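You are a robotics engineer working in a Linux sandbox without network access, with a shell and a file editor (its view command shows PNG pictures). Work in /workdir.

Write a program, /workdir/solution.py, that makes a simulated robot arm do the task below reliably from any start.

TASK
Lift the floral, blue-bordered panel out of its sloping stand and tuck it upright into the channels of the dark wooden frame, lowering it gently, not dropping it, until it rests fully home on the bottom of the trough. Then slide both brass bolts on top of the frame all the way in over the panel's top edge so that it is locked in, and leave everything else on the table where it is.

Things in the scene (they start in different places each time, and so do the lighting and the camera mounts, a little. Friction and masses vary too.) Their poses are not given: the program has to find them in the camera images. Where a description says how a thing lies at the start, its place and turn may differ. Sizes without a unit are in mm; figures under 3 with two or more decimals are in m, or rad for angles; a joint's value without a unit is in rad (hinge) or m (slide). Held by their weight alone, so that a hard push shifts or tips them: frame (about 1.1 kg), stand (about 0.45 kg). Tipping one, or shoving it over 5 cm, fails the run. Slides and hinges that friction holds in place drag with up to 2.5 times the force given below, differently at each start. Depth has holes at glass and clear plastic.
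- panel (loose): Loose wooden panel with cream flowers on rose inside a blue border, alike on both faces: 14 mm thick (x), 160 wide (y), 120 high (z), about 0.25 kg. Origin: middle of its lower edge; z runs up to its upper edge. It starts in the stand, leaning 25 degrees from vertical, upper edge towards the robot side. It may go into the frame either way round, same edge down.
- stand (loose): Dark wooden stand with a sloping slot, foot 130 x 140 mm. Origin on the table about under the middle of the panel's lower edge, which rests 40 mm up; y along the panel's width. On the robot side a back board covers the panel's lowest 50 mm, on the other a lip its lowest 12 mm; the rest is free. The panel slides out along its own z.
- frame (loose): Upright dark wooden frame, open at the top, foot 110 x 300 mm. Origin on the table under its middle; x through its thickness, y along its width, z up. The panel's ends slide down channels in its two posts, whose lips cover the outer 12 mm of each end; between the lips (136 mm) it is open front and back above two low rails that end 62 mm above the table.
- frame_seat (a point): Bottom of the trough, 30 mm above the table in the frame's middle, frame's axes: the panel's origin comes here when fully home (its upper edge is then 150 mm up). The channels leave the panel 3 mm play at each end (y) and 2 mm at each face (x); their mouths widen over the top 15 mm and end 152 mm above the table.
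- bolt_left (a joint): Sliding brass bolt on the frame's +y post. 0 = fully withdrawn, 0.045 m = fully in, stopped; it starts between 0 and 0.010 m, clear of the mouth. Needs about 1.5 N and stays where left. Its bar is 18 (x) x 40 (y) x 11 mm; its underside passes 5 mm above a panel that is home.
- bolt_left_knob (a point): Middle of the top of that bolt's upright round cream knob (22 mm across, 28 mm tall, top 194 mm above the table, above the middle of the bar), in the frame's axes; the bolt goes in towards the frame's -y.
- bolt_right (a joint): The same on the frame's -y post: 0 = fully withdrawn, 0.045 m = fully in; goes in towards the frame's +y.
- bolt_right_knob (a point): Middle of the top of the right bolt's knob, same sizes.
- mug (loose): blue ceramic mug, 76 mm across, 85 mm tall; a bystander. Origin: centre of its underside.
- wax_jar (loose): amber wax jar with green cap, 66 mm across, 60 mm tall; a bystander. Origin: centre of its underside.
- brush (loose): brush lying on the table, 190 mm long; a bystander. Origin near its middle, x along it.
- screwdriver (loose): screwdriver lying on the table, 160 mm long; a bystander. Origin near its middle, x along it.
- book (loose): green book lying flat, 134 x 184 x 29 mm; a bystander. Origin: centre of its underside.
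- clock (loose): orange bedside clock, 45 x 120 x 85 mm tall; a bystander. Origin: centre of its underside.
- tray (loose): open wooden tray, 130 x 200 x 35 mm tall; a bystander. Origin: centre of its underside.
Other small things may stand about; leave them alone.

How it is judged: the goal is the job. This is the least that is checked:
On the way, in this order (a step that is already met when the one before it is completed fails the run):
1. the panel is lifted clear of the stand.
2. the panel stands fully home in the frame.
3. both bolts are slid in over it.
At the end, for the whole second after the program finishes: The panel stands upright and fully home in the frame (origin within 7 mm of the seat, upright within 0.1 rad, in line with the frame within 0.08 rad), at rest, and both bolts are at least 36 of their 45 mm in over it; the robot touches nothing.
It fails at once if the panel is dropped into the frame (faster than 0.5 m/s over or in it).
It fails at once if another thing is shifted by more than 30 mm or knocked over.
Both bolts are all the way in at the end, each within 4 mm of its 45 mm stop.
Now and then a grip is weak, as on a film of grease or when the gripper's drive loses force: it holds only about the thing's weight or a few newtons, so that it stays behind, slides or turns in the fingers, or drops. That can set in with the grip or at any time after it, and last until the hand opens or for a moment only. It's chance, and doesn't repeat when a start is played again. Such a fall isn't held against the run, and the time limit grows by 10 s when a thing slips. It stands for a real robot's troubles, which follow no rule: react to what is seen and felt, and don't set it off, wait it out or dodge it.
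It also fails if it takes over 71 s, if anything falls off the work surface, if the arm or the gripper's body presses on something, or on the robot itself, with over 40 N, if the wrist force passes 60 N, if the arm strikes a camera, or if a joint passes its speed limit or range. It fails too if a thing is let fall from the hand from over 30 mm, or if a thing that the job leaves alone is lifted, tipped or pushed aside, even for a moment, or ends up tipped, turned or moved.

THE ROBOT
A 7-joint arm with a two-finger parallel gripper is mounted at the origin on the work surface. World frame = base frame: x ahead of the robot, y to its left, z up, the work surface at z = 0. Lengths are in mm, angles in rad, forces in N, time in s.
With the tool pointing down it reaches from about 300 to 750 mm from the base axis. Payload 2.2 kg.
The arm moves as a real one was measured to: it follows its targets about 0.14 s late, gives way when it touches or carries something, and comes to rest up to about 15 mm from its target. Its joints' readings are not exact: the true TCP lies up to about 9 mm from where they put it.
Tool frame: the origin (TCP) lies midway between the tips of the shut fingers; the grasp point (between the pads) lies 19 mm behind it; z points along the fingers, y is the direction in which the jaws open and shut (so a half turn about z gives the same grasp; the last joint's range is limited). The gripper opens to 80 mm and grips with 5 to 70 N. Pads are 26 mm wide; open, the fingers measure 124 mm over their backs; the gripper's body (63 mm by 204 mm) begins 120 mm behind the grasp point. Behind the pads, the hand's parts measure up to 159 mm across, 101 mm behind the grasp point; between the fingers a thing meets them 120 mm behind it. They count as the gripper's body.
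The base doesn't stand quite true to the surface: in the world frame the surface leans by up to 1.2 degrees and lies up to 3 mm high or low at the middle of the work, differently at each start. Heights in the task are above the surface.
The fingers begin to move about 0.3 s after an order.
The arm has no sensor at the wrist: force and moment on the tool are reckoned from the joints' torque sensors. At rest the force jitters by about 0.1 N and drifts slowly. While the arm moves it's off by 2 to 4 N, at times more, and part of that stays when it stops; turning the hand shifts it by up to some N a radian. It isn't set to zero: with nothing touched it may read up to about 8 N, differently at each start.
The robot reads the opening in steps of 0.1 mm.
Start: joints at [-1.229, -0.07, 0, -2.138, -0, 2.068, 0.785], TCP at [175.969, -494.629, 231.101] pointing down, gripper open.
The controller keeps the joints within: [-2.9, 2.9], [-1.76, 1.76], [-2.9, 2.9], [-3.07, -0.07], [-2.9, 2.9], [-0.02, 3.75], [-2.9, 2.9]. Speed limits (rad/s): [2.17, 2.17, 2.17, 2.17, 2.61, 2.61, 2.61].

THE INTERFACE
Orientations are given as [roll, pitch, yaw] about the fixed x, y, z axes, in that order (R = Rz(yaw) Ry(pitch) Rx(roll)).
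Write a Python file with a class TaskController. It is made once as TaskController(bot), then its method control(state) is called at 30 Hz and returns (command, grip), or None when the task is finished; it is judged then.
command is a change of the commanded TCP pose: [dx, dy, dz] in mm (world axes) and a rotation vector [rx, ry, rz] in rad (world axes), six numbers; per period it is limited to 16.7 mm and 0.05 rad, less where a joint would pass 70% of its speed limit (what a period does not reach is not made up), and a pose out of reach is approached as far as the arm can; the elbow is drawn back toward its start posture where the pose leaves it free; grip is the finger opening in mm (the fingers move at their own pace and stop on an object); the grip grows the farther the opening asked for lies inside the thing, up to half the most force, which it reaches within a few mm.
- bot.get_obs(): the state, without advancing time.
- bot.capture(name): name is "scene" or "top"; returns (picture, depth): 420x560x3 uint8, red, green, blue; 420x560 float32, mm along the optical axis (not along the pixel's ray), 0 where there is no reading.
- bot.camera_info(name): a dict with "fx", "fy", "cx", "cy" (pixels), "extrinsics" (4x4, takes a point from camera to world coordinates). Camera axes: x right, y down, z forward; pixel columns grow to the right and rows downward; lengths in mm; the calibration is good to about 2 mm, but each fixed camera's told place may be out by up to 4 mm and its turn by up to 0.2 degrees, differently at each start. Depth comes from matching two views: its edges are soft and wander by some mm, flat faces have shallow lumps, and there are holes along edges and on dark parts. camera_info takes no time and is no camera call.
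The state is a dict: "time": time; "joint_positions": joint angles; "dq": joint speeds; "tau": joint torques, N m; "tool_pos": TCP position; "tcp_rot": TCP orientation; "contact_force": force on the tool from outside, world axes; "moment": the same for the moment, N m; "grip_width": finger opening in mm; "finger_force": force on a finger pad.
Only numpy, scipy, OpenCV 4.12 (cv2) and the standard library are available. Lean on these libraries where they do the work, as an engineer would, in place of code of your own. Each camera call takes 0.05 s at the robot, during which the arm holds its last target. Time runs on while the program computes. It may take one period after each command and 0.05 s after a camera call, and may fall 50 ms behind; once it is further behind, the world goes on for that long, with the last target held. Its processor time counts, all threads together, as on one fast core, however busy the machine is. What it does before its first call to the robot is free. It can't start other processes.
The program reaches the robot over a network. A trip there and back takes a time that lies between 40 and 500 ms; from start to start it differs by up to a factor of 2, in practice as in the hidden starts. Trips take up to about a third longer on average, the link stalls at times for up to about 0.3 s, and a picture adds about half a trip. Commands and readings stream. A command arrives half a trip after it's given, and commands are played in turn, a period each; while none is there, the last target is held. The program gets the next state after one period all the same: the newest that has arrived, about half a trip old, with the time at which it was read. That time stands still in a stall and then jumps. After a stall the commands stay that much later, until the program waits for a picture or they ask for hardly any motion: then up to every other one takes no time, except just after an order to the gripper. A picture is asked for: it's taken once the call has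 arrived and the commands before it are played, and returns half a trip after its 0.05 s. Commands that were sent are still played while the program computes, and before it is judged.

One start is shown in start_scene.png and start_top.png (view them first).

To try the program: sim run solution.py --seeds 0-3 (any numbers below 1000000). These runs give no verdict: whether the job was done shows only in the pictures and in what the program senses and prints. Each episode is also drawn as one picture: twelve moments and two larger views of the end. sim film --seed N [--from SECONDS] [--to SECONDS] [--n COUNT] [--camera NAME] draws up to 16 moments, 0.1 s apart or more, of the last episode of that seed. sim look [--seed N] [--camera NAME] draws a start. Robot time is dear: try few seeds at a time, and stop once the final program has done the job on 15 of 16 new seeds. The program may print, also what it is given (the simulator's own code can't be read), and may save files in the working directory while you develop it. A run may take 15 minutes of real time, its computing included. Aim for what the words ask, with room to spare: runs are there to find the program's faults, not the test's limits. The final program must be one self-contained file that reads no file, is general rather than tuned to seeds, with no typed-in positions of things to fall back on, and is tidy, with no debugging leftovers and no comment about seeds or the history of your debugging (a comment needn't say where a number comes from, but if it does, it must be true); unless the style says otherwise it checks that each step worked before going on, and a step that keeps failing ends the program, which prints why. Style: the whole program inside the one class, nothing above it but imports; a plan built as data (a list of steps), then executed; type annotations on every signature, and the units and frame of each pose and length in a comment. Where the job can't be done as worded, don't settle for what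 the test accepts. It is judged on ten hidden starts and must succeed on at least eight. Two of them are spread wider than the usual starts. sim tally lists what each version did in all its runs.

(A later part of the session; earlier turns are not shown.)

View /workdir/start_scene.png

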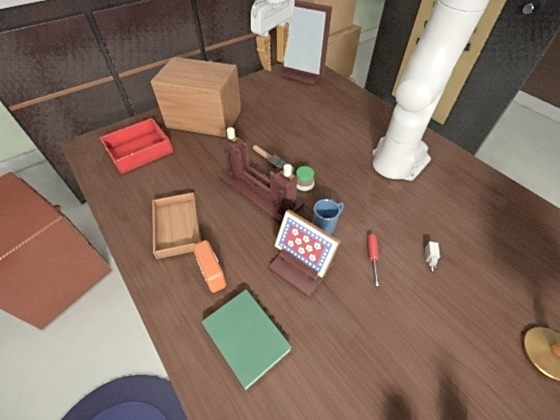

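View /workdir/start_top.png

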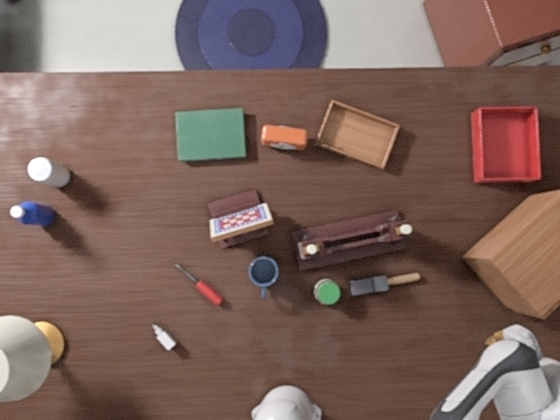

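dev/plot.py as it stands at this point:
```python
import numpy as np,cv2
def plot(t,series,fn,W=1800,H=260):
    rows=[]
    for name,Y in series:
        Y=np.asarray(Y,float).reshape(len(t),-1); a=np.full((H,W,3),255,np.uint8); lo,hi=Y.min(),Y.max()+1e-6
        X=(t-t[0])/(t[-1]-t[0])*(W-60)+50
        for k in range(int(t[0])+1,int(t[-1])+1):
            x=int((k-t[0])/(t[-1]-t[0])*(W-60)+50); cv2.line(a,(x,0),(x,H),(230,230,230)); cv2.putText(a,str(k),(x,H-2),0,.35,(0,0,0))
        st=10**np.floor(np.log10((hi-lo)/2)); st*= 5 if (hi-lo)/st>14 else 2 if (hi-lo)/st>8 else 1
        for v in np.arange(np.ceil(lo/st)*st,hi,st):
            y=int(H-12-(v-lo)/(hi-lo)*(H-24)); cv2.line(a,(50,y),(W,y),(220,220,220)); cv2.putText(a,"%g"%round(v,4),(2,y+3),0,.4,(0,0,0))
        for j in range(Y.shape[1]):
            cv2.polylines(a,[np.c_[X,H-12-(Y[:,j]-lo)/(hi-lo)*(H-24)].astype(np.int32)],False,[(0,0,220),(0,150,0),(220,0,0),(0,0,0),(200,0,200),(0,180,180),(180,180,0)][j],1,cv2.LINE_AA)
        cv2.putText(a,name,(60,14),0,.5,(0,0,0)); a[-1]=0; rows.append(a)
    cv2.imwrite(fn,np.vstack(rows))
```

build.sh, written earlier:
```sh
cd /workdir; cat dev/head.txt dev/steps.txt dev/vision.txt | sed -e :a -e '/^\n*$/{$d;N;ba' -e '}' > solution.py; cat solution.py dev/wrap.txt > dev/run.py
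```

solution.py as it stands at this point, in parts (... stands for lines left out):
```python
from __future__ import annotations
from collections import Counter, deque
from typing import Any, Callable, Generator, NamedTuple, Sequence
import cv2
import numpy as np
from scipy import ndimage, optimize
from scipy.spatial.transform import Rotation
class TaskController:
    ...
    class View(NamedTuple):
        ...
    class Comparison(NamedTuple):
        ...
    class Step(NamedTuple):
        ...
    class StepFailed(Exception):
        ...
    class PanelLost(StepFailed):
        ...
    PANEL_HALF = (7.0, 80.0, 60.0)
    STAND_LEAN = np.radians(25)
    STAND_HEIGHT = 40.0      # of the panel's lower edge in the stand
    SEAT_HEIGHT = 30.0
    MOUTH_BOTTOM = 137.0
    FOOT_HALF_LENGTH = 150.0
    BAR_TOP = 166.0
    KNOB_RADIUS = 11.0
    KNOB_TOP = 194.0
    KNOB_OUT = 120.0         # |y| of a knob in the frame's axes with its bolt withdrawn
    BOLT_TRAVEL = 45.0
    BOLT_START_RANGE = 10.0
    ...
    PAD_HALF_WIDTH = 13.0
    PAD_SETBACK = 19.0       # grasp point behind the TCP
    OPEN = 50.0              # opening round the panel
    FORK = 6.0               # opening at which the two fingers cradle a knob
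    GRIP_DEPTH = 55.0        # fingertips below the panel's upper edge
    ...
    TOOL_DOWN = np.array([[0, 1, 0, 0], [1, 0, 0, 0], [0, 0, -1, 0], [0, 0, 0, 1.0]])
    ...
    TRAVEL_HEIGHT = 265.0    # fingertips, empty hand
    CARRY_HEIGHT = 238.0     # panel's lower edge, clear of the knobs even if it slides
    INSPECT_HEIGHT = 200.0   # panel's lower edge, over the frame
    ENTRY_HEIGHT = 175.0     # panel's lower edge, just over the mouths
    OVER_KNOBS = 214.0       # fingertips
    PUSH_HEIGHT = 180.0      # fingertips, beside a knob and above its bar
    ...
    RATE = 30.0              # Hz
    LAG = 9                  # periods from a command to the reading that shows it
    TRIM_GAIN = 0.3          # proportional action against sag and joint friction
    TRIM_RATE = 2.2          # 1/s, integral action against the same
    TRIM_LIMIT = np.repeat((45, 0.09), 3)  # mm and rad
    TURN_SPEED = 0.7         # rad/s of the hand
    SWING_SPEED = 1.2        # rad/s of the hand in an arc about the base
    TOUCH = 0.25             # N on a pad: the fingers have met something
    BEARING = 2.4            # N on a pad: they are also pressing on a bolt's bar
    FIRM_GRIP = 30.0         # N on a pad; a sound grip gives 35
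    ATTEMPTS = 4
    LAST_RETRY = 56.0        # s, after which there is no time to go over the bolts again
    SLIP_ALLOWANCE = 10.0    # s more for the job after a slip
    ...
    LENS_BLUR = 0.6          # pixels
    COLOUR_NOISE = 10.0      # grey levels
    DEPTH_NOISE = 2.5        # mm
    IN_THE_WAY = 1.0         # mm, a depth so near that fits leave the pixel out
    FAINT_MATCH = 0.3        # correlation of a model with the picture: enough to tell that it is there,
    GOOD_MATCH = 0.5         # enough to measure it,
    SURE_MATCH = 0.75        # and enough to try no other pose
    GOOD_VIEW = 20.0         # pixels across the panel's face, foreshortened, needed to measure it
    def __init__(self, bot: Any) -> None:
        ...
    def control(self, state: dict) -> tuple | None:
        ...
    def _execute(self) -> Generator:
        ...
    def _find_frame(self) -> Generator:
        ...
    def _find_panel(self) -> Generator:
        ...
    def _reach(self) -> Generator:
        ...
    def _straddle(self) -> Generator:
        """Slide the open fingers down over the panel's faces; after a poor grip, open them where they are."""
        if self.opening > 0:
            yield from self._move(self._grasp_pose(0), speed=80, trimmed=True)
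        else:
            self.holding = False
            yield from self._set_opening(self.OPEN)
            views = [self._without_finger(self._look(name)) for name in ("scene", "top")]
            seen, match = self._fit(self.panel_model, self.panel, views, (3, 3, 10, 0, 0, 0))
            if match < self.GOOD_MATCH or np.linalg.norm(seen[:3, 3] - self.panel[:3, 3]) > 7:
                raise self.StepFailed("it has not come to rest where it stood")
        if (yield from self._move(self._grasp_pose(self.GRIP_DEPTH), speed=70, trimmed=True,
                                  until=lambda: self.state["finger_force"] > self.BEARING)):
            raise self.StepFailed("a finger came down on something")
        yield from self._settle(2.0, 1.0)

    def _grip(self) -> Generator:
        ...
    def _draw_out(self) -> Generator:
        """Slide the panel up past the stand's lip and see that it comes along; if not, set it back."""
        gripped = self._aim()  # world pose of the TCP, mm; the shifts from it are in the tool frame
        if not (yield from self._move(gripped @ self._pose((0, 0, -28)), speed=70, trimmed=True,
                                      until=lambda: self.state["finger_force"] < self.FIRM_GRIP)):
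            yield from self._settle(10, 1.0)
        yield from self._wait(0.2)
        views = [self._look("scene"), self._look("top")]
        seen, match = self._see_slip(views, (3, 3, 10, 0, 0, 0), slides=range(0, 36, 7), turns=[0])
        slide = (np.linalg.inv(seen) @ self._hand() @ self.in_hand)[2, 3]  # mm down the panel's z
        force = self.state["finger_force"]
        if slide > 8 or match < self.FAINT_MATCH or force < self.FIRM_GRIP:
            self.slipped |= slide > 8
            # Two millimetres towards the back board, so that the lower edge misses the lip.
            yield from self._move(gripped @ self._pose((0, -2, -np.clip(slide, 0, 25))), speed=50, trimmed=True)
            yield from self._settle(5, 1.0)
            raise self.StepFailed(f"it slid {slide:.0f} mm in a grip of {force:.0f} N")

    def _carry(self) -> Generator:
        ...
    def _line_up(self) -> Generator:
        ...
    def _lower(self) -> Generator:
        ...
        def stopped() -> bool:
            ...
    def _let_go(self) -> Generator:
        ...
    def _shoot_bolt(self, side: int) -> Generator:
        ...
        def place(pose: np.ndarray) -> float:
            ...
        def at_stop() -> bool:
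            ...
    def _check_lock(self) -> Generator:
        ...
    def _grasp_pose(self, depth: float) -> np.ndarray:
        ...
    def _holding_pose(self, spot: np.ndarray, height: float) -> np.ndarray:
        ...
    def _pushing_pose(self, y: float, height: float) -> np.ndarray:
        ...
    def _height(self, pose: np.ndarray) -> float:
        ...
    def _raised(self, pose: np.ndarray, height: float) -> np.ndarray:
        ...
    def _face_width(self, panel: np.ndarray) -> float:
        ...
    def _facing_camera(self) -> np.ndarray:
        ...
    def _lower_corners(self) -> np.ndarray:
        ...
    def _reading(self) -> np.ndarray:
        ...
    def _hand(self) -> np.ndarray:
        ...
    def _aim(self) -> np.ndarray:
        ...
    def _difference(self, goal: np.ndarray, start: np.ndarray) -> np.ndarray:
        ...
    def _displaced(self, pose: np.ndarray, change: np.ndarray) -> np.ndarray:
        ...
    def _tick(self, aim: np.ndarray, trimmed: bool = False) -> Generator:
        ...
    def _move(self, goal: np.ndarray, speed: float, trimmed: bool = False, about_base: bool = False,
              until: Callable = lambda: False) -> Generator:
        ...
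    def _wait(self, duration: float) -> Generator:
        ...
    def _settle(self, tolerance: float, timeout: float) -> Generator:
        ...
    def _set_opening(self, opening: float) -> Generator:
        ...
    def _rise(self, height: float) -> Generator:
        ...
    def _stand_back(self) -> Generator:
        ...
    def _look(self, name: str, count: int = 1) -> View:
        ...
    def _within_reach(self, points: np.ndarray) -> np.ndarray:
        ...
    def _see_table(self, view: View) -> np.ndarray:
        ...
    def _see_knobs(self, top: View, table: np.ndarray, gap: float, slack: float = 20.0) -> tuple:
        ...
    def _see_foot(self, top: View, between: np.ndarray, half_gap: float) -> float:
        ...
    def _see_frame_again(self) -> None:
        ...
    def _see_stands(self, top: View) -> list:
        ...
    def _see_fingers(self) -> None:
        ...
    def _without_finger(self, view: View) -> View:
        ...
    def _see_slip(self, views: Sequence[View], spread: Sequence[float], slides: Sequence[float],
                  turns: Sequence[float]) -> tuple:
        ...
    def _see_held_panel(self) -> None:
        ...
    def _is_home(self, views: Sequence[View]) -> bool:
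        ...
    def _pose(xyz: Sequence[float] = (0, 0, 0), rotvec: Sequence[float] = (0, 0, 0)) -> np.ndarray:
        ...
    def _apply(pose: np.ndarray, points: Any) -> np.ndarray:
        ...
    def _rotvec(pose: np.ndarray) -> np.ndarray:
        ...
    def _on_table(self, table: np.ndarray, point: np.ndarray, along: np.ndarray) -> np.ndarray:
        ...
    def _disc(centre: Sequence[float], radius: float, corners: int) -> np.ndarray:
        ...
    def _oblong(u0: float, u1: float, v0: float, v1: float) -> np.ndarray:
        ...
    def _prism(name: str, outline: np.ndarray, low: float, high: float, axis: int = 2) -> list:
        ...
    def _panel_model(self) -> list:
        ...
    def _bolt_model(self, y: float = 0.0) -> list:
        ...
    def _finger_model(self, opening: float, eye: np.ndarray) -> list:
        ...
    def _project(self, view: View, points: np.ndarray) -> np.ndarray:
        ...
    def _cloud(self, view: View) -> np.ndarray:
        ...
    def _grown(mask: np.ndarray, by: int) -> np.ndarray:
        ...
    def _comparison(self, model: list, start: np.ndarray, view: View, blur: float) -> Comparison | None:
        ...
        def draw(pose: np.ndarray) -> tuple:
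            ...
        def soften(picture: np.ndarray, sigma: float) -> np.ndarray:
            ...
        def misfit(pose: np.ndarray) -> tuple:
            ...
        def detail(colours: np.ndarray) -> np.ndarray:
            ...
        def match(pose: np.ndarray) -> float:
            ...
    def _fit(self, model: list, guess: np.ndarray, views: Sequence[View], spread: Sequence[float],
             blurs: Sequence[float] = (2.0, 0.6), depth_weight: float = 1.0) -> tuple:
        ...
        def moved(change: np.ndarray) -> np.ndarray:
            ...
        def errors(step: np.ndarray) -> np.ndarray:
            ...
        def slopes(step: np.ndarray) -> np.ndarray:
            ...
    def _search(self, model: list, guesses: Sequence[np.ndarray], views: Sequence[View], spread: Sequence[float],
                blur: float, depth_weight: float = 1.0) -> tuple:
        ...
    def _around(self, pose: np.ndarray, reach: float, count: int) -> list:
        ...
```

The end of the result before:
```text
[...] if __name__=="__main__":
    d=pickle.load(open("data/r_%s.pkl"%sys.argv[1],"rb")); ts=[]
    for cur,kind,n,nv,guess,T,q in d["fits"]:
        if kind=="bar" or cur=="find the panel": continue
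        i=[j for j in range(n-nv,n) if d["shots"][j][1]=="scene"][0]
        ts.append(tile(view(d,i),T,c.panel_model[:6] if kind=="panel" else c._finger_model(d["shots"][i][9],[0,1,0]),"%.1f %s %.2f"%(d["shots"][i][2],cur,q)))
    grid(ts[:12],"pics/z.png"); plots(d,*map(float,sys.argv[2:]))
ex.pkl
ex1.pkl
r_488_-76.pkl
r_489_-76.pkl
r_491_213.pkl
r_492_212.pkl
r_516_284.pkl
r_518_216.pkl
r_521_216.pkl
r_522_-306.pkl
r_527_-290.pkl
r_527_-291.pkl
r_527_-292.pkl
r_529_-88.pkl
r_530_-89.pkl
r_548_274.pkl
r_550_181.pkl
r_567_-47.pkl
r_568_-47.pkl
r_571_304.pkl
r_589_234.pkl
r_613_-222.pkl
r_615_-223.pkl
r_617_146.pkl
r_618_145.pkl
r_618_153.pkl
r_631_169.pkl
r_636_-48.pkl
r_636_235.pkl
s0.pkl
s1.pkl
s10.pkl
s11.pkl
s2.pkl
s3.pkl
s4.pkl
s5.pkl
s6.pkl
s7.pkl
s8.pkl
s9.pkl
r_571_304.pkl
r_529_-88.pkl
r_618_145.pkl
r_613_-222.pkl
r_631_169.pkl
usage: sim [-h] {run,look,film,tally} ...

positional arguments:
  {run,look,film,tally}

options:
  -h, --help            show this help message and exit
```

```bash
cd /workdir; cat > dev/sb.py <<'E'
import os; os.environ["OPENBLAS_NUM_THREADS"]="1"
import pickle,sys,numpy as np
sys.path.insert(0,"dev")
from plot import plot
np.set_printoptions(precision=1,suppress=True,linewidth=200)
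for key in sys.argv[1:]:
    d=pickle.load(open("data/r_%s.pkl"%key,"rb"))
    P=[f for f in d["fits"] if f[0]=="straddle the panel"]
    P0=P[0][4] if P else d["panel"]
    Pi=np.linalg.inv(P0); R=Pi[:3,:3]
    print(key)
    for l in d["log"][::5]:
        if l[1] in("draw the panel out","grip the panel","straddle the panel") and l[0]["time"]<30:
            print("%.1f %-8s"%(l[0]["time"],l[1][:8]),"aim",(Pi@l[2])[:3,3],"hand",(Pi@l[3])[:3,3],"trim",R@l[4][:3],"F",R@np.array(l[0]["contact_force"]),"w %.1f f %.1f"%(l[0]["grip_width"],l[0]["finger_force"]))
E
python3 dev/sb.py 571_304 529_-88 | cut -c1-170
```

```text
571_304
7.7 straddle aim [ 1.6  4.3 70. ] hand [ 4.5  1.7 68.4] trim [1.6 0.9 2.9] F [  0.3 -11.7  -1.7] w 50.0 f 0.0
7.9 straddle aim [ 0.2  0.6 61.3] hand [ 4.   1.7 68.1] trim [0.5 1.1 1.9] F [  2.4 -12.   -0.8] w 50.0 f 0.0
8.1 straddle aim [-0.  -0.  59.4] hand [ 2.   2.2 66.4] trim [0.3 1.1 1.9] F [  1.5 -12.9   0.1] w 50.0 f 0.0
8.2 straddle aim [-0.   0.  49.7] hand [-0.5  2.  63.6] trim [0.9 0.2 2. ] F [  2.5 -13.4  -1.1] w 50.0 f 0.0
8.4 straddle aim [-0.   0.  38.2] hand [-1.8  1.9 59.7] trim [ 1.7 -0.6  2. ] F [  3.4 -13.1  -1.8] w 50.0 f 0.0
8.6 straddle aim [-0.  -0.  26.8] hand [-4.5  2.7 50.5] trim [ 3.7 -1.6  2. ] F [  3.2 -11.7  -0.9] w 50.0 f 0.0
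8.7 straddle aim [-0.  -0.  15.3] hand [-6.2  3.5 38.8] trim [ 6.4 -3.   2. ] F [  0.9 -12.8  -1.2] w 50.0 f 0.0
8.8 straddle aim [-0.   0.   5.6] hand [-5.   3.1 31.9] trim [ 7.2 -3.7  2. ] F [  2.4 -12.3  -0.7] w 50.0 f 0.0
8.8 straddle aim [-0. -0.  5.] hand [-5.   3.1 31.9] trim [ 7.2 -3.7  2. ] F [  2.4 -12.3  -0.7] w 50.0 f 0.0
9.2 straddle aim [-0. -0.  5.] hand [-1.   0.4 12.9] trim [ 6.5 -3.2  2. ] F [  1.  -11.3  -1.1] w 50.0 f 0.0
9.4 straddle aim [-0. -0.  5.] hand [ 0.1  0.5 10.4] trim [ 6.2 -3.3 -1.5] F [  1.9 -10.4  -0.7] w 50.0 f 0.0
9.6 straddle aim [-0. -0.  5.] hand [0.6 1.2 8.7] trim [ 5.9 -3.8 -2.5] F [  0.8 -12.4  -0.9] w 50.0 f 0.0
9.7 straddle aim [-0. -0.  5.] hand [1.4 1.8 7.7] trim [ 5.3 -4.6 -3.4] F [  1.8 -12.4  -0.2] w 50.0 f 0.0
9.9 straddle aim [-0. -0.  5.] hand [1.1 2.6 5.5] trim [ 4.9 -5.7 -3.2] F [  2.  -13.2   0.5] w 50.0 f 0.0
10.1 straddle aim [-0. -0.  5.] hand [0.6 2.8 3.7] trim [ 4.8 -6.8 -2.5] F [  2.1 -14.1   0. ] w 50.0 f 0.0
10.2 straddle aim [-0. -0.  5.] hand [0.  1.9 3. ] trim [ 4.9 -7.3 -1.6] F [  2.8 -13.2  -0.8] w 50.0 f 0.0
10.4 grip the aim [-0. -0.  5.] hand [-0.3  0.1  3.2] trim [ 4.9 -7.4 -1.4] F [  2.4 -12.7  -0.1] w 50.0 f 0.0
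10.6 grip the aim [-0. -0.  5.] hand [-0.1 -1.4  3.8] trim [ 4.9 -7.4 -1.4] F [  2.1 -11.8  -1.2] w 50.0 f 0.0
10.7 grip the aim [-0. -0.  5.] hand [ 0.2 -2.2  4.2] trim [ 4.9 -7.4 -1.4] F [  1.6 -12.2  -2.7] w 50.0 f 0.0
10.9 grip the aim [-0. -0.  5.] hand [ 0.4 -2.1  4.3] trim [ 4.9 -7.4 -1.4] F [  1.9 -12.2  -3. ] w 50.0 f 0.0
11.1 grip the aim [-0. -0.  5.] hand [ 0.6 -1.9  4.3] trim [ 4.9 -7.4 -1.4] F [  2.  -12.2  -3.1] w 38.4 f 0.0
11.2 grip the aim [-0. -0.  5.] hand [ 0.7 -1.8  4.3] trim [ 4.9 -7.4 -1.4] F [  1.2 -12.2  -3.3] w 21.8 f 0.0
11.4 grip the aim [-0. -0.  5.] hand [ 0.6 -1.9  4.3] trim [ 4.9 -7.4 -1.4] F [  0.9 -11.7  -2.5] w 12.3 f 35.0
11.6 draw the aim [-0. -0.  5.] hand [ 0.6 -1.9  4.3] trim [ 4.9 -7.4 -1.4] F [  0.7 -11.8  -2.3] w 12.3 f 35.0
12.4 draw the aim [-1.  0.  5.] hand [ 0.6 -1.9  4.3] trim [ 4.5 -6.3 -1. ] F [  0.7 -11.9  -2. ] w 12.3 f 35.0
12.6 draw the aim [-2.  0.  5.] hand [ 0.6 -1.9  4.3] trim [ 4.7 -5.6 -0.8] F [  0.5 -11.8  -2.1] w 12.3 f 35.0
12.8 draw the aim [-2.  0.  5.] hand [ 0.7 -1.8  4.3] trim [ 4.7 -4.9 -0.5] F [  0.4 -11.9  -2. ] w 12.3 f 35.0
12.9 straddle aim [-2.  0.  5.] hand [ 0.7 -1.8  4.3] trim [ 3.8 -4.7 -0.4] F [  0.2 -12.   -1.9] w 12.3 f 35.0
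13.1 straddle aim [-2.  0.  5.] hand [ 0.7 -1.8  4.3] trim [ 3.8 -4.7 -0.4] F [  0.1 -11.8  -2. ] w 12.3 f 35.0
13.3 straddle aim [-2.  0.  5.] hand [ 0.7 -1.8  4.3] trim [ 3.8 -4.7 -0.4] F [  0.4 -11.8  -2.3] w 12.9 f 22.1
13.4 straddle aim [-2.  0.  5.] hand [ 1.2 -1.   4.1] trim [ 3.8 -4.7 -0.4] F [  1.6 -12.5  -2.3] w 25.7 f 0.0
13.6 straddle aim [-2.  0.  5.] hand [ 1.8 -0.1  3.9] trim [ 3.8 -4.7 -0.4] F [  1.9 -12.6  -1.5] w 43.0 f 0.0
14.2 straddle aim [-0.5  0.   5. ] hand [ 1.8 -0.3  4. ] trim [ 2.6 -4.5  0.3] F [  1.5 -12.6  -2.1] w 50.0 f 0.0
14.4 straddle aim [-0. -0.  5.] hand [ 1.5 -0.4  4. ] trim [ 2.6 -4.3  0.7] F [  1.3 -13.1  -1.7] w 50.0 f 0.0
14.6 straddle aim [-0. -0.  5.] hand [ 1.3 -0.5  4. ] trim [ 2.6 -4.1  1. ] F [  1.2 -12.2  -0.8] w 50.0 f 0.0
14.7 grip the aim [-0. -0.  5.] hand [ 1.3 -0.5  4. ] trim [ 2.1 -4.1  1.1] F [  1.  -12.1  -0.4] w 50.0 f 0.0
14.9 grip the aim [-0. -0.  5.] hand [ 1.3 -0.5  4. ] trim [ 2.1 -4.1  1.1] F [  1.1 -12.2  -0.1] w 50.0 f 0.0
15.1 grip the aim [-0. -0.  5.] hand [ 1.3 -0.5  4. ] trim [ 2.1 -4.1  1.1] F [  1.1 -12.2  -0.1] w 47.9 f 0.0
15.2 grip the aim [-0. -0.  5.] hand [ 1.3 -0.6  4. ] trim [ 2.1 -4.1  1.1] F [  1. -12.  -0.] w 32.6 f 0.0
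15.4 grip the aim [-0. -0.  5.] hand [ 1.2 -0.7  4. ] trim [ 2.1 -4.1  1.1] F [ -0.3 -11.7   0.2] w 16.1 f 0.5
15.6 grip the aim [-0. -0.  5.] hand [ 0.9 -1.   4.1] trim [ 2.1 -4.1  1.1] F [  0.7 -11.4  -0.9] w 12.3 f 35.0
15.7 draw the aim [-0.  -0.  10.8] hand [ 0.9 -1.   4.1] trim [ 1.5 -3.4  1.2] F [  0.7 -11.4  -0.9] w 12.3 f 35.0
15.9 draw the aim [-0.  -0.  22.5] hand [ 0.7 -1.3  4.1] trim [ 1.3 -2.9  1.2] F [  0.1 -11.6  -1.4] w 12.3 f 35.0
16.1 draw the aim [-0.  -0.  32.3] hand [ 0.2 -1.8  5.2] trim [ 1.4 -2.2  1.2] F [  1.4 -12.9  -3.3] w 12.3 f 35.0
16.2 draw the aim [-0. -0. 33.] hand [ 1.9 -2.8 11.9] trim [ 0.5 -1.1  1.2] F [  0.2 -12.9  -4.1] w 12.3 f 35.0
16.4 draw the aim [-0. -0. 33.] hand [ 3.6 -4.  19.7] trim [-1.3  0.7  1.2] F [  0.8 -13.1  -5.3] w 12.3 f 35.0
16.6 draw the aim [-0. -0. 33.] hand [ 1.9 -2.6 21.4] trim [-1.8  1.5  8.2] F [  1.6 -12.5  -3.8] w 12.3 f 35.0
16.7 draw the aim [-0. -0. 33.] hand [ 0.4 -1.2 23. ] trim [-1.6  1.7 11.8] F [  3.3 -13.5  -3.4] w 12.3 f 35.0
16.9 draw the aim [-0. -0. 33.] hand [ 0.6 -0.9 27.5] trim [-1.6  1.7 11.8] F [  0.7 -12.7  -4.4] w 12.3 f 35.0
17.5 draw the aim [-0.2 -0.  29.7] hand [ 0.3 -0.9 31.8] trim [-1.9  2.3 12. ] F [  1.5 -11.2  -1.9] w 12.3 f 35.0
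17.7 draw the aim [-0.8 -0.  21.6] hand [ 0.2 -0.8 31.8] trim [-1.9  2.5 12. ] F [  2.  -11.3  -1.4] w 12.3 f 35.0
17.9 draw the aim [-1.4 -0.  13.5] hand [-0.9 -0.1 31.3] trim [-1.5  2.5 12. ] F [  2.7 -11.9  -1.7] w 12.3 f 35.0
18.0 draw the aim [-2.  0.  6.] hand [-2.5  1.7 29.2] trim [-0.5  1.6 11.9] F [  3.6 -13.5  -1.6] w 12.3 f 35.0
18.2 draw the aim [-2.  -0.   5.4] hand [-4.7  2.8 22.6] trim [ 1.2  0.3 11.8] F [  2.2 -11.6  -2.7] w 12.3 f 35.0
18.4 draw the aim [-2.  -0.   5.4] hand [-7.2  3.6 16.7] trim [ 3.8 -1.1 11.6] F [  1.8 -11.4  -1.6] w 12.3 f 35.0
18.5 draw the aim [-2.  -0.   5.4] hand [-7.6  3.5 15.6] trim [ 5.8 -2.4  5.6] F [ -0.1 -11.9  -2.2] w 12.3 f 35.0
18.7 draw the aim [-2.  -0.   5.4] hand [-7.2  3.4 14. ] trim [ 7.5 -3.6  2.8] F [ -0.  -11.5  -2.5] w 12.3 f 35.0
18.9 draw the aim [-2.  -0.   5.4] hand [-6.5  3.   9.4] trim [ 9.2 -4.7  1.9] F [  0.9 -11.6  -2.1] w 12.3 f 35.0
19.0 straddle aim [-2.  -0.   5.4] hand [-4.3  1.5  7.6] trim [ 9.6 -5.   1.9] F [  0.4 -12.6  -2.8] w 12.3 f 35.0
19.2 straddle aim [-2.  -0.   5.4] hand [-3.5  0.9  7.2] trim [ 9.6 -5.   1.9] F [ -1.3 -12.4  -2.5] w 12.3 f 35.0
19.4 straddle aim [-2.  -0.   5.4] hand [-3.5  0.9  7.2] trim [ 9.6 -5.   1.9] F [ -1.4 -12.4  -2.4] w 12.9 f 22.1
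19.5 straddle aim [-2.  -0.   5.4] hand [-1.7  0.5  7.7] trim [ 9.6 -5.   1.9] F [  0.6 -13.9  -2.2] w 25.7 f 0.0
19.7 straddle aim [-2.  -0.   5.4] hand [ 1.2 -0.1  8.5] trim [ 9.6 -5.   1.9] F [  0.7 -11.4  -2.4] w 43.0 f 0.0
27.9 straddle aim [-11.3   0.3  75.3] hand [-10.3  -1.2  74.1] trim [-0.4  0.9  6.6] F [  1.  -12.5  -2.7] w 50.0 f 0.0
28.1 straddle aim [-10.1   0.7  65.9] hand [-10.3  -1.1  74.1] trim [-0.6  1.4  5.9] F [  0.7 -13.1  -2. ] w 50.0 f 0.0
28.3 straddle aim [-9.7  0.9 63.1] hand [-9.6  1.2 72.6] trim [-1.   0.7  5.8] F [  2.4 -13.8  -2. ] w 50.0 f 0.0
28.4 straddle aim [-9.5  0.9 55.2] hand [-8.8  3.9 70.9] trim [-1.6 -0.8  5.7] F [  1.7 -13.1   0.3] w 50.0 f 0.0
28.6 straddle aim [-9.1  0.9 43.7] hand [-8.8  5.2 69.2] trim [-2.  -2.7  5.7] F [  1.6 -12.5  -2.1] w 50.0 f 0.0
28.8 straddle aim [-8.7  0.9 32.3] hand [-10.7   5.1  64.4] trim [-1.4 -4.2  5.8] F [  2.1 -13.2   0.3] w 50.0 f 0.0
28.9 straddle aim [-8.3  0.9 20.8] hand [-14.2   5.8  55.8] trim [ 0.7 -5.8  5.8] F [  1.6 -14.1   0.3] w 50.0 f 0.0
29.1 straddle aim [-7.9  0.9 10. ] hand [-15.7   5.7  42.3] trim [ 2.3 -6.5  5.9] F [  0.9 -11.9  -1. ] w 50.0 f 0.0
29.2 straddle aim [-7.8  0.9  8.2] hand [-14.1   4.2  32.7] trim [ 4.  -7.4  5.9] F [  1.3 -12.   -0.2] w 50.0 f 0.0
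29.4 straddle aim [-7.8  0.9  8.2] hand [-12.1   3.   22.8] trim [ 5.2 -8.   6. ] F [  0.1 -10.6  -0.3] w 50.0 f 0.0
29.6 straddle aim [-7.8  0.9  8.2] hand [-10.3   1.8  15.6] trim [ 5.9 -8.2  1.9] F [  1.7 -10.7  -2.1] w 50.0 f 0.0
29.8 straddle aim [-7.8  0.9  8.2] hand [-8.5  0.  14. ] trim [ 5.9 -7.6  0.2] F [  1.  -11.7  -1.8] w 50.0 f 0.0
29.9 straddle aim [-7.8  0.9  8.2] hand [-6.8 -0.6 13.7] trim [ 5.2 -6.9 -1.9] F [  2.2 -13.1  -1. ] w 50.0 f 0.0
529_-88
7.7 straddle aim [-5.2  4.9 78.4] hand [-6.4  4.2 79.9] trim [ 6.3  3.5 -0.7] F [ -7.6 -13.8  -2. ] w 50.0 f 0.0
8.1 straddle aim [-3.3  3.1 71.5] hand [-6.2  4.5 79.7] trim [ 6.6  3.8 -0.6] F [ -7.2 -13.7  -1.6] w 50.0 f 0.0
8.3 straddle aim [-0.4  0.4 61.3] hand [-5.   4.  78.1] trim [ 6.5  4.1 -0.7] F [ -9.1 -13.5   0.5] w 50.0 f 0.0
8.4 straddle aim [ 0.  -0.  59.4] hand [-2.9  1.7 70.8] trim [ 6.4  4.5 -0.8] F [ -9.4 -13.3   0.7] w 50.0 f 0.0
8.6 straddle aim [ 0.   0.  49.7] hand [-1.9  0.  62.2] trim [ 7.3  4.4 -0.7] F [ -9.6 -13.5  -1. ] w 50.0 f 0.0
8.8 straddle aim [ 0.  -0.  38.2] hand [-0.3  0.3 56.4] trim [ 7.2  4.2 -0.7] F [ -8.5 -14.   -1. ] w 50.0 f 0.0
8.9 straddle aim [ 0.  -0.  26.8] hand [ 0.2  0.6 48.1] trim [ 7.   4.  -0.7] F [ -9.  -13.9   0.9] w 50.0 f 0.0
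9.1 straddle aim [-0.  -0.  15.3] hand [-0.7  0.3 36. ] trim [ 7.4  3.9 -0.7] F [ -9.5 -13.2   0.2] w 50.0 f 0.0
9.3 straddle aim [-0.   0.   5.6] hand [-0.6 -0.1 24.2] trim [ 7.7  4.  -0.7] F [ -8.4 -13.3   1.8] w 50.0 f 0.0
9.4 straddle aim [-0. -0.  5.] hand [-0.1 -0.  13.5] trim [ 7.6  4.  -0.7] F [-10.7 -14.3  -0.5] w 50.0 f 0.0
9.6 straddle aim [-0. -0.  5.] hand [-0.1  0.2  5.9] trim [ 7.7  3.9 -0.7] F [ -9.8 -13.2   0.7] w 50.0 f 0.0
9.8 grip the aim [-0. -0.  5.] hand [0.8 0.5 4.7] trim [ 7.6  3.8 -0.7] F [-10.1 -15.    0.5] w 50.0 f 0.0
9.9 grip the aim [-0. -0.  5.] hand [1.5 0.6 4.9] trim [ 7.6  3.8 -0.7] F [ -9.2 -15.1   1.8] w 50.0 f 0.0
10.1 grip the aim [-0. -0.  5.] hand [1.6 0.6 4.9] trim [ 7.6  3.8 -0.7] F [ -9.6 -14.9   1.8] w 50.0 f 0.0
10.3 grip the aim [-0. -0.  5.] hand [1.6 0.5 4.9] trim [ 7.6  3.8 -0.7] F [ -9.5 -15.2   1.7] w 37.6 f 0.0
10.4 grip the aim [-0. -0.  5.] hand [1.6 0.5 4.9] trim [ 7.6  3.8 -0.7] F [ -9.3 -15.2   1.7] w 21.0 f 0.0
10.6 grip the aim [-0. -0.  5.] hand [1.6 0.5 4.9] trim [ 7.6  3.8 -0.7] F [-10.1 -14.6   1.8] w 12.3 f 35.0
10.8 draw the aim [-0. -0.  5.] hand [1.5 0.5 4.9] trim [ 7.6  3.8 -0.7] F [-10.2 -14.6   2.2] w 12.3 f 35.0
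11.5 draw the aim [-1. -0.  5.] hand [1.5 0.5 4.8] trim [ 6.7  3.5 -0.6] F [-10.4 -14.5   2.5] w 12.3 f 35.0
11.6 draw the aim [-2. -0.  5.] hand [1.5 0.5 4.8] trim [ 7.2  3.3 -0.5] F [-10.4 -14.2   2.7] w 12.3 f 35.0
11.8 draw the aim [-2. -0.  5.] hand [1.5 0.5 4.8] trim [ 7.2  3.2 -0.5] F [-10.3 -14.3   2.6] w 12.3 f 35.0
12.0 straddle aim [-2. -0.  5.] hand [1.5 0.5 4.8] trim [ 5.8  3.1 -0.5] F [-10.1 -14.3   2.6] w 12.3 f 35.0
12.1 straddle aim [-2. -0.  5.] hand [1.5 0.5 4.8] trim [ 5.8  3.1 -0.5] F [-10.3 -14.3   2.8] w 12.3 f 35.0
12.3 straddle aim [-2. -0.  5.] hand [1.5 0.5 4.8] trim [ 5.8  3.1 -0.5] F [-10.4 -14.2   2.8] w 12.9 f 22.1
12.5 straddle aim [-2. -0.  5.] hand [2.  0.1 4.9] trim [ 5.8  3.1 -0.5] F [ -9.5 -13.8   0.2] w 27.3 f 0.0
12.6 straddle aim [-2. -0.  5.] hand [ 2.3 -0.4  5. ] trim [ 5.8  3.1 -0.5] F [ -8.3 -13.8  -0.3] w 43.8 f 0.0
13.3 straddle aim [-0.5  0.   5. ] hand [ 2.4 -0.3  5. ] trim [ 4.4  3.3 -0.4] F [ -8.1 -14.4  -0.2] w 50.0 f 0.0
13.4 straddle aim [-0. -0.  5.] hand [ 2.4 -0.2  5. ] trim [ 4.4  3.4 -0.4] F [ -8.4 -13.7   0. ] w 50.0 f 0.0
13.6 straddle aim [-0. -0.  5.] hand [ 2.4 -0.2  5. ] trim [ 4.4  3.4 -0.4] F [ -8.4 -13.8  -0. ] w 50.0 f 0.0
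13.8 straddle aim [-0. -0.  5.] hand [ 2.4 -0.1  5. ] trim [ 2.9  3.5 -0.4] F [ -8.4 -14.   -0.2] w 50.0 f 0.0
13.9 straddle aim [-0. -0.  5.] hand [ 2.4 -0.1  5. ] trim [ 2.   3.5 -0.4] F [ -8.6 -13.6   0.1] w 50.0 f 0.0
14.1 straddle aim [-0. -0.  5.] hand [ 2.4 -0.   5. ] trim [ 1.1  3.5 -0.3] F [ -8.5 -13.6   0.1] w 50.0 f 0.0
14.3 straddle aim [-0. -0.  5.] hand [2.3 0.1 5. ] trim [ 0.3  3.4 -0.3] F [ -8.9 -13.4   0.3] w 50.0 f 0.0
14.4 straddle aim [-0. -0.  5.] hand [2.1 0.4 4.9] trim [-0.5  3.3 -0.3] F [ -9.1 -14.    0.3] w 50.0 f 0.0
14.6 grip the aim [-0. -0.  5.] hand [1.3 0.4 4.7] trim [-0.6  3.2 -0.3] F [ -9.7 -14.3  -0.1] w 50.0 f 0.0
14.8 grip the aim [-0. -0.  5.] hand [0.7 0.4 4.5] trim [-0.6  3.2 -0.3] F [ -9.3 -13.7  -1. ] w 50.0 f 0.0
14.9 grip the aim [-0. -0.  5.] hand [0.6 0.4 4.5] trim [-0.6  3.2 -0.3] F [ -9.3 -13.9  -0.9] w 47.9 f 0.0
15.1 grip the aim [-0. -0.  5.] hand [0.6 0.4 4.4] trim [-0.6  3.2 -0.3] F [ -9.4 -13.8  -0.6] w 32.6 f 0.0
15.3 grip the aim [-0. -0.  5.] hand [0.6 0.4 4.4] trim [-0.6  3.2 -0.3] F [-10.4 -14.3  -0.3] w 16.1 f 0.4
15.4 grip the aim [-0. -0.  5.] hand [0.4 0.4 4.4] trim [-0.6  3.2 -0.3] F [-10.  -14.2   1.5] w 12.3 f 35.0
15.6 draw the aim [-0.  -0.  10.8] hand [0.4 0.4 4.4] trim [-0.8  2.9 -0.2] F [-10.  -14.4   1.6] w 12.3 f 35.0
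15.8 draw the aim [-0.  -0.  22.5] hand [0.4 0.4 4.4] trim [-1.   2.8 -0.2] F [ -9.8 -14.3   1.3] w 12.3 f 35.0
15.9 draw the aim [ 0.  -0.  32.3] hand [0.5 0.4 4.9] trim [-1.2  2.6 -0.2] F [ -9.6 -13.1  -3.3] w 12.3 f 35.0
16.1 draw the aim [ 0. -0. 33.] hand [ 0.5  0.3 10.3] trim [-1.4  2.5 -0.2] F [-10.4 -12.6  -2.6] w 12.3 f 35.0
16.3 draw the aim [ 0. -0. 33.] hand [ 0.4  0.3 17.7] trim [-1.5  2.4 -0.2] F [-10.2 -12.5  -2. ] w 12.3 f 35.0
16.4 draw the aim [ 0. -0. 33.] hand [ 0.2  0.3 20. ] trim [-1.5  2.4  6.2] F [-10.8 -13.   -2.2] w 12.3 f 35.0
16.6 draw the aim [ 0. -0. 33.] hand [ 0.2 -0.1 22. ] trim [-1.6  2.4 10.8] F [ -9.8 -12.9  -3.5] w 12.3 f 35.0
16.8 draw the aim [ 0. -0. 33.] hand [ 0.3 -0.3 25.9] trim [-1.6  2.5 11.4] F [-10.5 -13.7  -4.8] w 12.3 f 35.0
17.4 draw the aim [-0.1 -0.  31.3] hand [ 0.1 -0.2 31.4] trim [-1.7  2.6 11.8] F [ -8.8 -14.1  -2. ] w 12.3 f 35.0
17.6 draw the aim [-0.7 -0.  23.5] hand [ 0.1 -0.2 31.4] trim [-1.8  2.6 11.8] F [ -9.1 -14.2  -2.4] w 12.3 f 35.0
17.7 draw the aim [-1.3 -0.  15.5] hand [-0.3 -0.2 31.3] trim [-1.7  2.7 11.8] F [ -8.8 -13.4  -2.4] w 12.3 f 35.0
17.9 draw the aim [-1.9 -0.   7.7] hand [-0.5 -0.2 30.3] trim [-1.6  2.8 11.8] F [ -8.4 -13.2  -3.2] w 12.3 f 35.0
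18.1 draw the aim [-2. -0.  6.] hand [-2.1  0.  24.9] trim [-0.9  2.8 11.7] F [ -6.7 -12.8  -1.7] w 12.3 f 35.0
18.2 draw the aim [-2. -0.  6.] hand [-5.9 -0.  18.2] trim [ 1.3  2.8 11.6] F [-10.3 -13.9  -1.5] w 12.3 f 35.0
18.4 draw the aim [-2. -0.  6.] hand [-7.4 -0.2 16.2] trim [3.4 2.8 6.5] F [ -9.4 -15.4  -1.8] w 12.3 f 35.0
18.6 draw the aim [-2. -0.  6.] hand [-7.4 -0.1 15.4] trim [5.5 2.9 2.9] F [ -9.1 -14.9  -1.2] w 12.3 f 35.0
18.7 draw the aim [-2. -0.  6.] hand [-7.2 -0.  11.8] trim [7.4 2.9 1.2] F [-11.4 -12.7  -2.8] w 12.3 f 35.0
18.9 draw the aim [-2. -0.  6.] hand [-6.7  0.1  7.8] trim [9.  2.8 1.2] F [-10.3 -15.8   3.4] w 12.3 f 35.0
19.1 straddle aim [-2. -0.  6.] hand [-4.9  0.1  7.5] trim [9.  2.8 1.2] F [-10.1 -15.8  -1.5] w 12.3 f 35.0
19.2 straddle aim [-2. -0.  6.] hand [-4.4  0.1  7.5] trim [9.  2.8 1.2] F [ -9.8 -14.4  -1.3] w 12.3 f 35.0
19.4 straddle aim [-2. -0.  6.] hand [-4.   0.2  7.6] trim [9.  2.8 1.2] F [ -9.8 -14.5  -1.7] w 17.2 f 0.4
19.6 straddle aim [-2. -0.  6.] hand [-0.9  0.3  8.5] trim [9.  2.8 1.2] F [ -6.8 -13.4  -0.8] w 33.0 f 0.0
28.1 straddle aim [-8.6 -0.3 81.7] hand [-10.2   1.5  81.5] trim [-1.2  4.6  0.2] F [ -9.  -13.   -0.1] w 50.0 f 0.0
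28.4 straddle aim [-8.9 -0.2 74.6] hand [-10.2   1.5  81.5] trim [-1.1  4.5  0.1] F [ -8.7 -13.3  -0.4] w 50.0 f 0.0
28.8 straddle aim [-9.3 -0.  64. ] hand [-10.2   1.5  81.5] trim [-0.4  3.7  0. ] F [ -8.6 -13.   -0.8] w 50.0 f 0.0
29.0 straddle aim [-9.3 -0.  62. ] hand [-9.6  1.8 80.7] trim [-0.1  2.9  0. ] F [ -9.1 -13.8   0.4] w 50.0 f 0.0
29.1 straddle aim [-8.9 -0.1 52.3] hand [-10.5   3.   73.4] trim [0.2 1.7 0. ] F [ -9.4 -14.5   0.4] w 50.0 f 0.0
29.3 straddle aim [-8.5 -0.2 40.9] hand [-14.2   3.8  64.6] trim [2.5 0.1 0.1] F [ -8.6 -14.1  -0.5] w 50.0 f 0.0
29.5 straddle aim [-8.1 -0.2 29.4] hand [-16.    4.   59.3] trim [ 5.4 -1.4  0.2] F [ -8.7 -14.3  -1. ] w 50.0 f 0.0
29.6 straddle aim [-7.7 -0.3 18. ] hand [-15.2   1.9  51.7] trim [ 7.7 -1.9  0.3] F [ -9.4 -14.1  -1.7] w 50.0 f 0.0
29.8 straddle aim [-7.3 -0.4  8.3] hand [-12.4  -1.   40.8] trim [ 8.8 -1.1  0.4] F [ -8.7 -12.   -0.6] w 50.0 f 0.0
30.0 straddle aim [-7.3 -0.4  7.7] hand [-9.3 -2.3 28.9] trim [ 8.8 -0.1  0.4] F [ -8.4 -13.9   0.1] w 50.0 f 0.0
```

```bash
cd /workdir/dev; python3 - <<'E'
from ed import F
f=F("steps")
f.rep('''            seen, match = self._fit(self.panel_model, self.panel, views, (3, 3, 10, 0, 0, 0))
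            if match < self.GOOD_MATCH or np.linalg.norm(seen[:3, 3] - self.panel[:3, 3]) > 7:
                raise self.StepFailed("it has not come to rest where it stood")
''','''            seen, match = self._fit(self.panel_model, self.panel, views, (5, 3, 10, 0, 0, 0))
            if match < self.GOOD_MATCH or np.linalg.norm(seen[:3, 3] - self.panel[:3, 3]) > 14:
                raise self.StepFailed("it has not come to rest where it stood")
            self.panel = seen
''')
f.rep('''        gripped = self._aim()  # world pose of the TCP, mm; the shifts from it are in the tool frame
''','''        gripped = self._aim()  # world pose of the TCP, mm; the shifts from it are in the tool frame
        downward_trim = self.trim.copy()  # the joints' friction needs a different trim for each direction
''')
f.rep('''            # Two millimetres towards the back board, so that the lower edge misses the lip.
            yield from self._move(gripped @ self._pose((0, -2, -np.clip(slide, 0, 25))), speed=50, trimmed=True)
''','''            self.trim = downward_trim
            # A millimetre towards the back board, so that the lower edge misses the lip.
            yield from self._move(gripped @ self._pose((0, -1, -np.clip(slide, 0, 25))), speed=50, trimmed=True)
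''')
E
cat ed.py; cd ..; tail -14 dev/injC.py > dev/injC.txt; head -3 dev/injC.txt; sh dev/build.sh; grep -n "downward_trim" solution.py
```

```text
class F:
    def __init__(s,n): s.n="/workdir/dev/%s.txt"%n; s.t=open(s.n).read()
    def sub(s,a,b,new): i=s.t.index(a); j=s.t.index(b,i); s.t=s.t[:i]+new+s.t[j:]; s.w()
    def rep(s,a,b): assert a in s.t,a; s.t=s.t.replace(a,b); s.w()
    def w(s): open(s.n,"w").write(s.t)
            pickle.dump(dict(log=s.log,shots=s.shots,fits=s.fits,frame=s.frame,table=s.table,panel=s.panel),open("/workdir/data/r_%s.pkl"%key,"wb"))
        return r
W=TaskController
256:        downward_trim = self.trim.copy()  # the joints' friction needs a different trim for each direction
267:            self.trim = downward_trim
```

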